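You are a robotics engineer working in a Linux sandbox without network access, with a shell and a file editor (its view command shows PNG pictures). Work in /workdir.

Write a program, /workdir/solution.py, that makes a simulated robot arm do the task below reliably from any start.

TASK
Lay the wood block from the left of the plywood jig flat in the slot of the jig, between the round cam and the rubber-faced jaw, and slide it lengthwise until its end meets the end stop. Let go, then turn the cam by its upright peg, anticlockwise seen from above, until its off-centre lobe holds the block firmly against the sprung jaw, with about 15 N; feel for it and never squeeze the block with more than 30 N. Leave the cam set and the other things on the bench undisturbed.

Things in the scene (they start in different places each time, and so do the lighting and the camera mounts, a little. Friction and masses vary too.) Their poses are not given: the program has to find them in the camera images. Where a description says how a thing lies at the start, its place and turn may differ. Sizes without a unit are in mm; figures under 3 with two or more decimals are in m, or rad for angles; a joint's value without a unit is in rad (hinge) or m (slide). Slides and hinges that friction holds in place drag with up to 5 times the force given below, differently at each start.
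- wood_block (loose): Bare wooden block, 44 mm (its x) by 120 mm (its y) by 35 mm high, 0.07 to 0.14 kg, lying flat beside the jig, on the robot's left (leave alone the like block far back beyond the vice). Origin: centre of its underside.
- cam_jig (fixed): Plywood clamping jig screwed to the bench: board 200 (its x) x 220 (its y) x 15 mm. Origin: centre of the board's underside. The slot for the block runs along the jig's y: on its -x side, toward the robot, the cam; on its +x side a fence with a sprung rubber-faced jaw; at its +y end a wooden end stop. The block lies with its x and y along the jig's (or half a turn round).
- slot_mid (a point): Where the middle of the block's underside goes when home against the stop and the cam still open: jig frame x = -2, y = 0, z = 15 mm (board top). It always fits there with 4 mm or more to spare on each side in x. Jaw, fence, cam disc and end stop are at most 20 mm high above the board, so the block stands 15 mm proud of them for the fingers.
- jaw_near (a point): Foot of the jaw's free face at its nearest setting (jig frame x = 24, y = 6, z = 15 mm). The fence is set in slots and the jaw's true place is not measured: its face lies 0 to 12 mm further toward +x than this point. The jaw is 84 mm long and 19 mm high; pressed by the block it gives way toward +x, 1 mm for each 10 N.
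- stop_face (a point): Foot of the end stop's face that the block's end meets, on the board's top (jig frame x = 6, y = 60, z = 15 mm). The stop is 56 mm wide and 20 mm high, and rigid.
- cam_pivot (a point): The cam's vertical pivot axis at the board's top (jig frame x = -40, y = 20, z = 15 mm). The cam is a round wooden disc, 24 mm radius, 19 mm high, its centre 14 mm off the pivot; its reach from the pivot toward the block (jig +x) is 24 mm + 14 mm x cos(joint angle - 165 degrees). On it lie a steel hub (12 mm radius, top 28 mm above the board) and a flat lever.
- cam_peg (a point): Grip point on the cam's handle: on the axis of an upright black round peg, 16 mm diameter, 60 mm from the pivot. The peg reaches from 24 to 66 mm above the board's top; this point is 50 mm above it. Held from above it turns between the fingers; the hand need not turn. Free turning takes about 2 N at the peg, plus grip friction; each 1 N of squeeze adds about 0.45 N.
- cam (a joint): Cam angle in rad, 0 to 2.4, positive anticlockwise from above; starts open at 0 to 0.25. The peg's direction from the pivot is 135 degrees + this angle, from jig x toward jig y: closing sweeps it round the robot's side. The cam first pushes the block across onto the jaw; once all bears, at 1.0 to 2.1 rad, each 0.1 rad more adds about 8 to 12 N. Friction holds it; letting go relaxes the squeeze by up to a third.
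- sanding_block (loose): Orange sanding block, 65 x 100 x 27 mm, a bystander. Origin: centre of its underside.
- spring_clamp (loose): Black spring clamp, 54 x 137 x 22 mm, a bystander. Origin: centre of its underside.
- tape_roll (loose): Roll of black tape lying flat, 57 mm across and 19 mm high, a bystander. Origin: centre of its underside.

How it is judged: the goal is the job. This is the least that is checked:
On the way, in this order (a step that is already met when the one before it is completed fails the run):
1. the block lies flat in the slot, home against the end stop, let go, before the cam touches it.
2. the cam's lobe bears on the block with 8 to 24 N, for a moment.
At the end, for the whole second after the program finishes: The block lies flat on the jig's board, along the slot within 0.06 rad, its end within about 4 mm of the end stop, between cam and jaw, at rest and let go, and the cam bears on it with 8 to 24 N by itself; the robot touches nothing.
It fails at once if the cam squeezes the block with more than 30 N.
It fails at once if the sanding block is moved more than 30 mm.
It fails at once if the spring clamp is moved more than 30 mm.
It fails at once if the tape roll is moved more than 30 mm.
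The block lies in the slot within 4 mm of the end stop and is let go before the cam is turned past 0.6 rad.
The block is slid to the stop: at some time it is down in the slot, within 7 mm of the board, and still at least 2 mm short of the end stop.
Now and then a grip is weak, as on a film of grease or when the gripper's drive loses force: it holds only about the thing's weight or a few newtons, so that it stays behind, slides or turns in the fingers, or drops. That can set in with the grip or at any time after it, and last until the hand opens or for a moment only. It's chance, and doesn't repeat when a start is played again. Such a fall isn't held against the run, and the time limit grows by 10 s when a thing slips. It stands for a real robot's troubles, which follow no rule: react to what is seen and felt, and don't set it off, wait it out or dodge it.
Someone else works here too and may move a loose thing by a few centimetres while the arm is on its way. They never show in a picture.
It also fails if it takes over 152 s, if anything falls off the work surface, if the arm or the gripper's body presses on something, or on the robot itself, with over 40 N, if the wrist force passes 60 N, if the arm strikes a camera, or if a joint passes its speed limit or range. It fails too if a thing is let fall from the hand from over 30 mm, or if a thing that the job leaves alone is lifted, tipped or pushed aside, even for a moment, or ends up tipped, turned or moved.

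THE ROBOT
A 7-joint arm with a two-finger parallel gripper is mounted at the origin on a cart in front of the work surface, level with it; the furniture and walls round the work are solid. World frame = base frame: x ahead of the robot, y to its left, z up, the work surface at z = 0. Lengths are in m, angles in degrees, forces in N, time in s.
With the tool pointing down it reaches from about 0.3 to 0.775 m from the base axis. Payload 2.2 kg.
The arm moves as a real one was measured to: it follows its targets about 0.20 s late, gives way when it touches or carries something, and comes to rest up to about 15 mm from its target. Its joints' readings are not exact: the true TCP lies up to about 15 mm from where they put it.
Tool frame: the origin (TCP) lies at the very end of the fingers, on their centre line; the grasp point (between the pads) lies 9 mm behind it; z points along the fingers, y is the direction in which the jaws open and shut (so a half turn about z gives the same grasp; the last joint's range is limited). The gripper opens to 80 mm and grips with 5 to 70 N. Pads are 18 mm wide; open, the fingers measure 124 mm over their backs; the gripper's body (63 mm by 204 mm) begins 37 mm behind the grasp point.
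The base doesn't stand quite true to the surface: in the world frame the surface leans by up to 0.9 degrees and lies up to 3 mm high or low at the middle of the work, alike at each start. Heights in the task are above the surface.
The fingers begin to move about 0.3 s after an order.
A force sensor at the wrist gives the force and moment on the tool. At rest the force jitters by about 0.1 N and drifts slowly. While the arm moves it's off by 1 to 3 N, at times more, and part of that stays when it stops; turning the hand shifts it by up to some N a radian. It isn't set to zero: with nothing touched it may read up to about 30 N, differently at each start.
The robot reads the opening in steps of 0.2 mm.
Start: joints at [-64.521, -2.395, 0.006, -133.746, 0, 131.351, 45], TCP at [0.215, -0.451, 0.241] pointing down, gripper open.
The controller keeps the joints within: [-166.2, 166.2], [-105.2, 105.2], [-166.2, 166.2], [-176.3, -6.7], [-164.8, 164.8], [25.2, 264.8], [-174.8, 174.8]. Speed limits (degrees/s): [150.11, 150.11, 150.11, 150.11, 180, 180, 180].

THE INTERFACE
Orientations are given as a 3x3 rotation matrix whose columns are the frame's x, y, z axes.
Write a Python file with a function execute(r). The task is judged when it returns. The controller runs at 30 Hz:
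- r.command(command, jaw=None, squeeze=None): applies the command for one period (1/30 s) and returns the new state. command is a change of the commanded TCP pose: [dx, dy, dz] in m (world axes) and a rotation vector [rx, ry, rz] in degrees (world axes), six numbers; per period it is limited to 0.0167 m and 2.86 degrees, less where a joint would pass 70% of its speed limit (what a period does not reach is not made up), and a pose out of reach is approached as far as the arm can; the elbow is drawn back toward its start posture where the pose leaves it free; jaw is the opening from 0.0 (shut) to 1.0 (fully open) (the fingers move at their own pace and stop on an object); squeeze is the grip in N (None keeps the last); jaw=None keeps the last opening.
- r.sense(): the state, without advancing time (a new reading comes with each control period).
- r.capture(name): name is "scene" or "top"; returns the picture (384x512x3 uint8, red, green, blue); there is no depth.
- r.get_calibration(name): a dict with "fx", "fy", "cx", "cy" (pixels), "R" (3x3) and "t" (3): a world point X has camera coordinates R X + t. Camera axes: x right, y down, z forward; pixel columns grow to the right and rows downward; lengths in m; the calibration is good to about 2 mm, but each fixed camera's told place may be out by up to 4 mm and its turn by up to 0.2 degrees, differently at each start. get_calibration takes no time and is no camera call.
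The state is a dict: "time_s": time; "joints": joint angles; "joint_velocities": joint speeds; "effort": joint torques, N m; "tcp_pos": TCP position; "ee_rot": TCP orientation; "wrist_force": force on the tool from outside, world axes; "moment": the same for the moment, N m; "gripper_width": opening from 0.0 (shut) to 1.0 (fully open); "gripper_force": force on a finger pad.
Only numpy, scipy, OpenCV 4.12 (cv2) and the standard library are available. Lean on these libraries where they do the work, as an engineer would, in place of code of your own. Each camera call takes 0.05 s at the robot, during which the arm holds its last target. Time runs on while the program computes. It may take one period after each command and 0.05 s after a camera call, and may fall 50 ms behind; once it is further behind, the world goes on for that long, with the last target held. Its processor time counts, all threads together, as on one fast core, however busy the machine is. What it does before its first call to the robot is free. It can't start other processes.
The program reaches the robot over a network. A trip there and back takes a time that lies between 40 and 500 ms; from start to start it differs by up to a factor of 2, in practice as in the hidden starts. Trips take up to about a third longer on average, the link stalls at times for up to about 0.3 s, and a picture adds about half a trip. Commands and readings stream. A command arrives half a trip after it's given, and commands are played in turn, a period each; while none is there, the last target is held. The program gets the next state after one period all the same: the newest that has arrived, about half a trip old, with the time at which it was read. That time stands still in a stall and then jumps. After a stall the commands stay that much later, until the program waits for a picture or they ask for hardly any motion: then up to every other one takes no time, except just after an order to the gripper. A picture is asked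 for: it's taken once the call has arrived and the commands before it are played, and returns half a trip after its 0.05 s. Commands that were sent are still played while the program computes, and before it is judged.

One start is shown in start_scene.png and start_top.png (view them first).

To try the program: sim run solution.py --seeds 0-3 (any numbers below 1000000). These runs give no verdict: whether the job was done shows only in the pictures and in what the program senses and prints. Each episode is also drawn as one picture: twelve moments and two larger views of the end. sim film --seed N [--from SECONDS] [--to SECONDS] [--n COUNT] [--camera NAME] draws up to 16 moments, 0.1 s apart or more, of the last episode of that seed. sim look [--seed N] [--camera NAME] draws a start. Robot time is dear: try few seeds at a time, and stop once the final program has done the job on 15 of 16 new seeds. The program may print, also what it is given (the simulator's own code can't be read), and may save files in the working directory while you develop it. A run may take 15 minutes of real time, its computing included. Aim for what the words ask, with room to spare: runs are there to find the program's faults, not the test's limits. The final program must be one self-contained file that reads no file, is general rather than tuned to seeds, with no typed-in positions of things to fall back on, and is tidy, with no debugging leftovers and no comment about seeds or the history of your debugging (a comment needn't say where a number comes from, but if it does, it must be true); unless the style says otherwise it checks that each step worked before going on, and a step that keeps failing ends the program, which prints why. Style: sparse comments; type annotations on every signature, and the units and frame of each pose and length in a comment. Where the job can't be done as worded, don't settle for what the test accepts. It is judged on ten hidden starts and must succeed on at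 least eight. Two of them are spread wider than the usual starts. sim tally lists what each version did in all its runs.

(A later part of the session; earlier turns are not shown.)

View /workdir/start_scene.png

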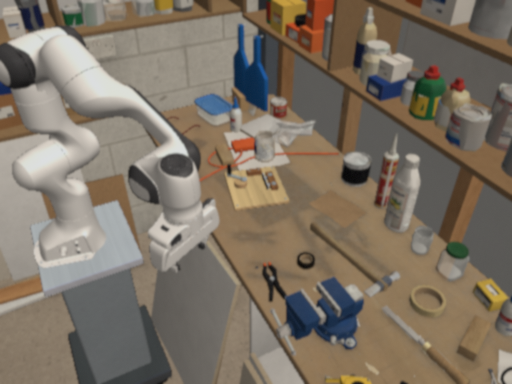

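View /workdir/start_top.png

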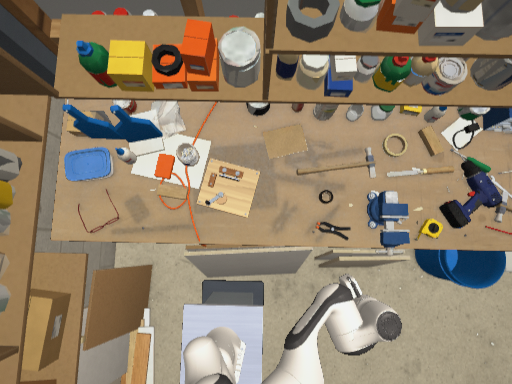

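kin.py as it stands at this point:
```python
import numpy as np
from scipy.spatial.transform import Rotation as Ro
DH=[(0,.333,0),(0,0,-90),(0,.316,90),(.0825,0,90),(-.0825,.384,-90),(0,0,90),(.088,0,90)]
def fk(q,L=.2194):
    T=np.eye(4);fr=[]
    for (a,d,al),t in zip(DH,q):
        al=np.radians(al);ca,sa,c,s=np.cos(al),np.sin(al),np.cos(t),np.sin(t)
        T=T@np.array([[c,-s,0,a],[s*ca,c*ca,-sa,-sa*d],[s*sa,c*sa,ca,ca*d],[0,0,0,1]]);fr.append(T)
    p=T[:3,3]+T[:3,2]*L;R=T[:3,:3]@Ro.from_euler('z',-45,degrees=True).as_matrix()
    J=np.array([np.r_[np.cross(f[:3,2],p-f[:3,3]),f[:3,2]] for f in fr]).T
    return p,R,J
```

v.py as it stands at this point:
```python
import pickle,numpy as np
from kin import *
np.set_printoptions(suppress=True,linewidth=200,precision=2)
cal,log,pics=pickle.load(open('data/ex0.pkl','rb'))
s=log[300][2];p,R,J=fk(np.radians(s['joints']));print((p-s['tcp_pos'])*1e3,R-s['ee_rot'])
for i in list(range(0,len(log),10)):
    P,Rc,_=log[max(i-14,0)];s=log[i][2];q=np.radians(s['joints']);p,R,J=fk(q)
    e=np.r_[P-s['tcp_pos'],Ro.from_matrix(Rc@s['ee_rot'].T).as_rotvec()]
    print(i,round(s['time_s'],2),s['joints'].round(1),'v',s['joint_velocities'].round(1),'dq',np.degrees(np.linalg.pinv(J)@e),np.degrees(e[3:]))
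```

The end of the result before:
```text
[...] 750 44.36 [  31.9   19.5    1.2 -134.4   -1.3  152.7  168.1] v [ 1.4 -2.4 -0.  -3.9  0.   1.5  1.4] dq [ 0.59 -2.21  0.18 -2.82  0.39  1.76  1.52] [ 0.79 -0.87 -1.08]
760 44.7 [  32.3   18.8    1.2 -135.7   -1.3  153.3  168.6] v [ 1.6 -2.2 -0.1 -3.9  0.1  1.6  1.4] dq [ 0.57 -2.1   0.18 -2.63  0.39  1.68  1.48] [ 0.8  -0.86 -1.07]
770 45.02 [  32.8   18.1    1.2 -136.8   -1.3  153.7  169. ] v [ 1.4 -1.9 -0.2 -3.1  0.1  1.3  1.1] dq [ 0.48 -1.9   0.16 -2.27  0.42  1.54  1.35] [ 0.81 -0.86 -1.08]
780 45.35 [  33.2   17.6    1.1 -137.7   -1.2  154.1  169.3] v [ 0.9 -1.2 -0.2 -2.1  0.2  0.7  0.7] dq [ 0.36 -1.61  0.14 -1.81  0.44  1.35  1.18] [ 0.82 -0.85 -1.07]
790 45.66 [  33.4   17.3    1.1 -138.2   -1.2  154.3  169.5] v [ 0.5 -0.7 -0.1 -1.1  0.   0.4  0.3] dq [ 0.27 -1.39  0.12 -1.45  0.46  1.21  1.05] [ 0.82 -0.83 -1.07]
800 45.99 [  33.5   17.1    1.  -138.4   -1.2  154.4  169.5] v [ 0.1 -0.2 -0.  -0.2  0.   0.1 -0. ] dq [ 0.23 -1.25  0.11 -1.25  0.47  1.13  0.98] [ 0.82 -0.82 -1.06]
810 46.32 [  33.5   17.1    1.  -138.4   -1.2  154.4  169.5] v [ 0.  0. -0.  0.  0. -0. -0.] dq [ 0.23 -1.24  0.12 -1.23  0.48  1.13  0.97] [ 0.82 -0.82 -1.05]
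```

```bash
cd /workdir; cat > v.py <<'E'
import pickle,numpy as np
from kin import *
np.set_printoptions(suppress=True,linewidth=200,precision=2)
cal,log,pics=pickle.load(open('data/ex0.pkl','rb'))
Kq=np.diag([40,30,50,25,35,25,10.]);Kx=np.diag([750,750,750,15,15,15.])
for i in list(range(100,len(log),8)):
    P,Rc,_=log[max(i-15,0)];s=log[i][2];q=np.radians(s['joints']);p,R,J=fk(q);J0=fk(q,.107)[2]
    if abs(s['joint_velocities']).max()>6: continue
    e=np.r_[P-s['tcp_pos'],Ro.from_matrix(Rc@s['ee_rot'].T).as_rotvec()]
    dq=np.linalg.pinv(J)@e
    print(i,'v',s['joint_velocities'].round(1),'tau',(Kq+J0.T@Kx@J0)@dq,'eff',s['effort'],e[:3]*1e3)
E
python3 v.py
```

```text
100 v [ 5.   0.4 -5.7  0.3  0.  -0.   0.2] tau [ 0.18 -0.33  0.25  2.54  0.19  0.01  0.37] eff [  0.81 -23.91  -1.85  22.27   0.43   1.95   0.38] [ 4.71 -0.47  2.67]
108 v [-0.   0.   0.  -0.  -0.  -0.   0.1] tau [ 0.33 -0.34  0.47  2.46 -0.22 -0.01  0.35] eff [  0.74 -24.57  -1.51  22.24   0.16   1.94   0.4 ] [ 4.34 -0.94  2.55]
116 v [-0.   0.  -0.1  0.  -0.  -0.  -0. ] tau [ 0.33 -0.34  0.47  2.46 -0.22 -0.01  0.35] eff [  0.73 -24.65  -1.56  22.32   0.06   1.89   0.39] [ 4.34 -0.94  2.55]
124 v [ 1.   0.  -1.1  0.  -0.  -0.   0. ] tau [ 0.73 -0.11  0.9   2.15 -0.2  -0.03  0.37] eff [  0.86 -24.56  -1.54  22.27   0.14   1.97   0.38] [4.49 0.08 1.89]
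132 v [ 5.   1.4 -1.5 -0.  -0.  -0.   3.7] tau [ 4.93  2.51  5.34 -1.56 -0.06 -0.19  0.57] eff [  1.41 -24.43  -0.98  21.21  -0.06   2.13   0.39] [ 5.55 10.81 -5.72]
188 v [ 4.1  0.  -4.8 -0.   0.1  0.4 -0. ] tau [ 0.67 -0.14  0.1   1.86 -0.81  0.98  0.37] eff [  0.88 -28.08   0.4   17.76  -0.35   2.87   0.31] [ 6.53  0.27 -0.33]
196 v [-0. -0.  0. -0. -0. -0.  0.] tau [ 0.71 -0.45  0.6   2.04 -0.03  0.98  0.24] eff [  0.94 -28.72   0.15  17.8    0.45   2.89   0.18] [6.46 1.94 0.47]
204 v [ 0.  -0.   0.  -0.   0.1  0.  -0. ] tau [ 0.71 -0.45  0.6   2.05 -0.03  0.98  0.24] eff [  0.96 -28.77   0.18  17.86   0.34   2.78   0.24] [6.46 1.94 0.47]
212 v [ 0.  -0.  -0.  -0.   0.  -0.1 -0. ] tau [ 0.71 -0.45  0.6   2.05 -0.03  0.98  0.24] eff [  0.96 -28.7    0.21  17.82   0.41   2.93   0.22] [6.46 1.94 0.47]
220 v [ 2.1 -0.1 -2.2 -0.  -0.   0.1  0. ] tau [ 0.75 -0.46  0.65  2.05  0.    0.98  0.23] eff [  1.06 -28.86   0.12  17.88   0.49   2.99   0.19] [6.47 2.08 0.5 ]
228 v [ 2.9 -0.  -2.8  0.   0.   0.1  0. ] tau [ 0.68 -0.52  0.68  2.09  0.19  0.99  0.21] eff [  0.92 -28.86  -0.04  17.79   0.67   2.92   0.22] [6.47 2.28 0.65]
236 v [-0. -0.  0. -0. -0.  0.  0.] tau [ 0.54 -0.63  0.76  2.13  0.6   0.99  0.16] eff [  0.98 -29.07  -0.04  17.85   1.05   2.94   0.05] [6.41 2.78 0.87]
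244 v [-0.  0. -0. -0. -0.  0.  0.] tau [ 0.54 -0.63  0.76  2.13  0.6   0.99  0.16] eff [  1.02 -29.02  -0.02  17.86   1.08   2.86   0.16] [6.41 2.77 0.87]
252 v [ 0.9  0.1 -0.9  0.   0.1  0.  -0. ] tau [ 0.55 -0.63  0.78  2.13  0.61  0.99  0.15] eff [  1.03 -29.11  -0.16  17.79   1.09   3.02   0.13] [6.4  2.82 0.87]
260 v [ 2.  -0.  -1.8 -0.   0.3  0.  -0. ] tau [ 0.55 -0.65  0.82  2.14  0.69  1.    0.14] eff [  0.99 -29.12  -0.16  17.78   1.15   2.96   0.18] [6.39 2.96 0.92]
268 v [ 1.9  0.  -1.7  0.   0.5  0.  -0. ] tau [ 0.49 -0.67  0.79  2.14  0.7   1.    0.1 ] eff [  0.82 -29.2   -0.26  17.77   1.19   2.85   0.13] [6.38 2.83 0.95]
276 v [ 1.6 -0.  -1.6  0.   0.4 -0.   0. ] tau [ 0.47 -0.68  0.78  2.14  0.7   1.    0.07] eff [  0.93 -29.28  -0.25  17.7    1.23   2.91   0.04] [6.36 2.78 0.97]
284 v [ 1.5 -0.  -1.5 -0.   0.4 -0.  -0. ] tau [ 0.54 -0.69  0.94  2.14  0.58  1.   -0.16] eff [  0.99 -29.17  -0.14  17.76   1.22   2.93  -0.04] [6.34 2.71 1.  ]
292 v [ 1.   0.  -0.4  0.   0.  -0.  -3. ] tau [ 1.55 -0.69  2.82  2.08 -0.87  1.02 -2.72] eff [  1.   -29.29  -0.13  17.83   1.04   2.86  -0.45] [6.33 2.35 1.01]
348 v [-0.  -0.   0.  -0.  -0.   0.1 -2.4] tau [ 0.22 -0.39  0.38  1.86 -0.35  0.84 -0.51] eff [  0.38 -28.78   0.43  17.7    0.16   2.89  -0.27] [5.8  0.01 0.37]
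356 v [-0. -0.  0.  0.  0.  0.  0.] tau [ 0.34 -0.47  0.6   1.91  0.06  0.85 -0.36] eff [  0.93 -28.98  -0.04  17.7    0.59   2.87  -0.42] [5.8  1.13 0.59]
364 v [-0.  0. -0.  0. -0. -0. -0.] tau [ 0.34 -0.47  0.6   1.91  0.06  0.85 -0.36] eff [  0.93 -28.97  -0.07  17.71   0.59   2.92  -0.35] [5.79 1.13 0.58]
372 v [-0.   0.  -0.1 -0.   0.  -0.  -0. ] tau [ 0.34 -0.47  0.6   1.91  0.06  0.85 -0.36] eff [  0.93 -29.05  -0.03  17.72   0.56   2.98  -0.37] [5.79 1.13 0.58]
380 v [ 1.8  0.  -1.8 -0.   0.   0.1 -0.1] tau [ 0.37 -0.49  0.67  1.92  0.11  0.86 -0.36] eff [  1.01 -29.18  -0.11  17.78   0.75   2.89  -0.4 ] [5.8  1.33 0.62]
388 v [ 1.9 -0.  -1.8  0.  -0.   0.  -0.1] tau [ 0.33 -0.51  0.67  1.93  0.22  0.86 -0.36] eff [  1.01 -29.07  -0.14  17.73   0.77   2.94  -0.47] [5.8  1.43 0.67]
396 v [ 0.   0.1 -0.  -0.  -0.  -0.  -0. ] tau [ 0.27 -0.57  0.73  1.96  0.5   0.87 -0.36] eff [  0.92 -29.18  -0.25  17.71   1.07   2.84  -0.48] [5.8  1.83 0.8 ]
404 v [-0.   0.  -0.   0.   0.  -0.1  0. ] tau [ 0.26 -0.57  0.72  1.96  0.5   0.87 -0.36] eff [  0.96 -29.21  -0.19  17.7    1.     2.83  -0.34] [5.8  1.83 0.79]
412 v [ 0.5 -0.  -0.5 -0.  -0.   0.1 -0. ] tau [ 0.95 -0.68  1.31  1.95  0.62  0.86 -0.04] eff [  0.99 -29.22  -0.26  17.73   1.16   2.78  -0.45] [5.59 3.83 1.08]
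420 v [ 3.6  0.  -1.1  0.   2.4 -0.   4.6] tau [ 5.22 -1.49  4.86  1.91  1.42  0.8   2.18] eff [  1.54 -29.57   0.15  17.66   1.19   2.9    0.53] [ 4.08 16.31  3.15]
492 v [ 1.3  0.6 -2.   0.6  0.  -0.2  1.3] tau [ 0.58 -0.13  0.51  2.45  0.47 -0.14  0.49] eff [  1.18 -31.44   0.22  19.91   0.93   1.66   0.43] [3.01 4.66 1.05]
500 v [ 0. -0. -0. -0.  0.  0. -0.] tau [ 0.9  -0.25  1.    2.42  0.71 -0.13  0.38] eff [  1.29 -31.55   0.08  19.99   1.21   1.79   0.42] [2.16 5.61 1.27]
508 v [ 0.  -0.   0.  -0.  -0.   0.1  0. ] tau [ 0.9  -0.25  1.    2.42  0.71 -0.13  0.38] eff [  1.24 -31.48   0.07  20.     1.26   1.67   0.28] [2.16 5.6  1.26]
516 v [ 0.4  0.  -0.4  0.   0.1 -0.  -0. ] tau [ 0.91  0.45  0.99  1.96  0.7  -0.14  0.39] eff [  1.28 -31.48   0.09  19.98   1.21   1.77   0.38] [ 2.15  5.62 -0.27]
524 v [ 1.1  1.9 -1.1  0.1  0.1  0.   0. ] tau [ 0.93  5.5   0.9  -1.33  0.57 -0.06  0.4 ] eff [  1.36 -30.96   0.06  19.51   1.26   2.07   0.43] [  2.56   5.89 -11.51]
556 v [ 0.9  5.2 -0.9  0.2 -0.   5.   0. ] tau [1.13 3.34 0.76 0.64 0.18 0.94 0.44] eff [  1.32 -33.82   0.32  17.61   0.95   2.88   0.37] [ 5.57  6.89 -8.22]
564 v [ 0.6  1.7 -0.6  0.8  0.   0.9  0. ] tau [ 1.09 -0.    0.84  2.41  0.25  1.06  0.43] eff [  1.38 -34.65   0.36  17.67   0.98   2.98   0.33] [ 5.58  6.86 -1.13]
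572 v [ 0.   0.  -0.  -0.   0.  -0.1 -0.1] tau [0.97 0.   0.94 2.1  0.44 0.97 0.4 ] eff [  1.39 -34.45   0.16  17.44   1.12   2.99   0.23] [ 4.63  6.57 -1.02]
580 v [-0.   0.   0.   0.1 -0.   0.  -0. ] tau [0.97 0.   0.94 2.1  0.44 0.96 0.4 ] eff [  1.28 -34.42   0.36  17.49   1.17   2.91   0.35] [ 4.63  6.57 -1.03]
588 v [ 0.  0. -0.  0.  0. -0.  0.] tau [ 0.83 -0.02  0.81  2.3   0.44  0.99  0.4 ] eff [  1.26 -34.46   0.22  17.51   1.06   2.99   0.42] [ 5.21  6.57 -1.02]
596 v [ 0.   0.5 -0.6  1.5  0.1  0.   0. ] tau [-0.92 -0.14 -0.82  4.76  0.54  1.2   0.29] eff [  1.02 -34.36   0.15  17.81   1.12   2.77   0.24] [12.62  6.55 -1.35]
604 v [-0.   2.7 -1.1  3.9  0.1  0.   0.1] tau [0.08 0.54 0.32 2.91 0.47 0.68 0.19] eff [  1.1  -34.5    0.38  17.42   1.15   2.53   0.  ] [ 7.33  6.03 -2.14]
612 v [-0.   0.5  0.   0.3  0.1  0.   0. ] tau [0.55 0.12 0.82 2.18 0.42 0.53 0.15] eff [  1.24 -35.03   0.25  17.6    1.17   2.44   0.05] [ 4.52  5.5  -0.98]
620 v [ 0.  0.  0. -0.  0. -0. -0.] tau [0.72 0.08 0.96 2.14 0.34 0.52 0.12] eff [  1.32 -34.94   0.24  17.56   1.14   2.42   0.02] [ 4.27  5.61 -0.89]
628 v [ 0. -0.  0. -0. -0.  0.  0.] tau [0.72 0.08 0.96 2.14 0.34 0.52 0.12] eff [  1.38 -34.87   0.26  17.67   1.17   2.52   0.03] [ 4.27  5.61 -0.88]
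636 v [ 0.  -0.  -0.1 -0.1 -0.  -0.  -0. ] tau [0.87 0.1  1.1  1.92 0.33 0.5  0.13] eff [  1.34 -34.99   0.17  17.58   1.1    2.39   0.04] [ 3.63  5.61 -0.88]
644 v [ 0.4  0.  -0.1  0.   0.1 -0.1 -0. ] tau [1.05 0.15 1.26 1.47 0.32 0.45 0.14] eff [  1.39 -34.95   0.28  17.28   1.21   2.45   0.01] [ 2.44  5.34 -0.88]
652 v [ 0.4 -0.  -0.2  0.1  0.2  0.  -0. ] tau [0.71 0.15 0.93 1.47 0.35 0.45 0.15] eff [  1.22 -35.02   0.15  17.09   1.19   2.45  -0.02] [ 2.82  4.72 -0.88]
660 v [ 0.1  0.  -0.1 -0.1  0.  -0.   0. ] tau [0.71 0.15 0.94 1.47 0.35 0.45 0.14] eff [  1.29 -34.93   0.18  17.13   1.12   2.44   0.04] [ 2.82  4.72 -0.87]
668 v [ 0. -0.  0.  0. -0.  0.  0.] tau [0.71 0.14 0.96 1.47 0.34 0.45 0.12] eff [  1.35 -34.98   0.21  17.18   1.18   2.4   -0.02] [ 2.81  4.73 -0.87]
676 v [-0.  -0.1 -0.  -0.  -0.   0.   0. ] tau [0.71 0.14 0.96 1.48 0.34 0.45 0.12] eff [  1.33 -34.94   0.29  17.15   1.22   2.39   0.06] [ 2.81  4.74 -0.87]
684 v [ 0.   0.  -0.1  0.1  0.1 -0.1  0. ] tau [0.76 0.15 1.01 1.4  0.34 0.45 0.12] eff [  1.26 -34.98   0.23  17.1    1.08   2.38   0.05] [ 2.59  4.73 -0.87]
692 v [ 0.2  0.  -0.1 -0.   0.1 -0.1 -0. ] tau [0.94 0.19 1.17 1.03 0.33 0.41 0.13] eff [  1.34 -34.99   0.1   16.98   1.14   2.47   0.03] [ 1.59  4.57 -0.87]
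700 v [ 0.4  0.  -0.   0.   0.1 -0.  -0. ] tau [1.2  0.28 1.39 0.22 0.32 0.32 0.17] eff [  1.37 -35.     0.19  16.52   1.11   2.42   0.08] [-0.46  3.98 -0.86]
708 v [ 0.5 -0.1  0.  -0.   0.1 -0.   0. ] tau [ 1.66  0.43  1.78 -1.09  0.31  0.18  0.23] eff [  1.36 -35.01   0.3   15.96   1.06   2.41   0.11] [-3.82  3.1  -0.86]
716 v [ 0.9 -0.   0.1 -1.3  0.2 -0.1 -0. ] tau [ 2.07  0.02  2.1  -2.07  0.31  0.21  0.32] eff [  1.37 -35.57   0.25  15.8    1.09   2.61   0.13] [-6.72  2.35  0.21]
724 v [ 1.2  0.  -0.  -1.8  0.2  0.3  0. ] tau [ 2.43 -1.11  2.37 -2.4   0.33  0.48  0.43] eff [  1.4  -36.33   0.2   15.78   1.18   2.92   0.4 ] [-8.57  2.15  2.64]
732 v [ 1.4 -0.5 -0.  -3.   0.   2.1  1.1] tau [ 2.73 -2.32  2.6  -2.68  0.35  0.56  0.53] eff [  1.41 -36.9    0.21  15.66   1.13   2.96   0.41] [-10.67   1.58   5.43]
740 v [ 1.6 -2.4  0.  -4.2 -0.   1.8  1.7] tau [ 2.99 -2.75  2.84 -3.09  0.34  0.54  0.55] eff [  1.33 -36.41   0.33  15.46   1.16   2.91   0.3 ] [-12.34   1.19   6.57]
748 v [ 1.6 -2.7  0.  -4.6  0.1  1.8  1.6] tau [ 2.59 -2.65  2.49 -2.74  0.37  0.57  0.54] eff [  1.33 -35.77   0.25  15.31   1.19   2.86   0.45] [-10.98   1.03   6.28]
756 v [ 1.3 -2.2 -0.  -3.9  0.   1.5  1.4] tau [ 2.67 -2.52  2.57 -2.83  0.36  0.56  0.54] eff [  1.33 -35.43   0.15  15.23   1.09   2.82   0.35] [-11.17   1.12   6.06]
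764 v [ 1.6 -2.2 -0.1 -3.7  0.1  1.5  1.4] tau [ 2.4  -2.57  2.31 -2.44  0.37  0.6   0.53] eff [  1.32 -34.92   0.09  15.3    1.07   2.94   0.34] [-10.02   1.13   6.1 ]
772 v [ 1.3 -1.8 -0.2 -2.9  0.1  1.3  1. ] tau [ 1.91 -2.58  1.86 -1.78  0.41  0.67  0.51] eff [  1.33 -34.55  -0.06  15.08   1.09   2.83   0.35] [-7.98  1.19  5.95]
780 v [ 0.9 -1.2 -0.2 -2.1  0.2  0.7  0.7] tau [ 1.5  -2.58  1.48 -1.15  0.44  0.74  0.49] eff [  1.22 -34.2   -0.02  15.04   1.13   2.85   0.36] [-6.09  1.35  5.78]
788 v [ 0.6 -0.8 -0.2 -1.4  0.1  0.5  0.4] tau [ 1.24 -2.57  1.23 -0.73  0.47  0.78  0.47] eff [  1.27 -34.2    0.1   14.88   1.08   2.87   0.52] [-4.84  1.48  5.66]
796 v [ 0.2 -0.3 -0.1 -0.5  0.1  0.2  0.2] tau [ 0.93 -2.57  0.94 -0.22  0.49  0.83  0.45] eff [  1.33 -34.02   0.08  14.93   1.1    2.99   0.33] [-3.34  1.65  5.5 ]
804 v [ 0.  -0.1 -0.  -0.   0.1  0.   0. ] tau [ 0.89 -2.55  0.92 -0.13  0.49  0.84  0.45] eff [  1.31 -34.     0.05  14.93   1.16   2.87   0.38] [-3.1   1.74  5.44]
```

```bash
cd /workdir; cat > v.py <<'E'
import cv2,numpy as np
im=[];im2=[]
for s in range(25):
    a=cv2.imread(f'looks/top_{s}.png')[140:250,105:225].astype(np.float32)
    l=np.log(a+4);B,G,R=cv2.split(l)
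    f=np.dstack([(G-B)*4,(R+G)/2*1.5,(R-G)*5]);f=cv2.GaussianBlur(f,(0,0),.6)
    f=f-np.median(f[60:95].reshape(-1,3),0)
    im.append(cv2.resize(np.clip(128+f*200,0,255).astype(np.uint8),None,fx=3,fy=3,interpolation=cv2.INTER_CUBIC))
cv2.imwrite('z.png',cv2.vconcat([cv2.hconcat(im[i:i+5]) for i in range(0,25,5)]))
E
python3 v.py
```

View /workdir/z.png

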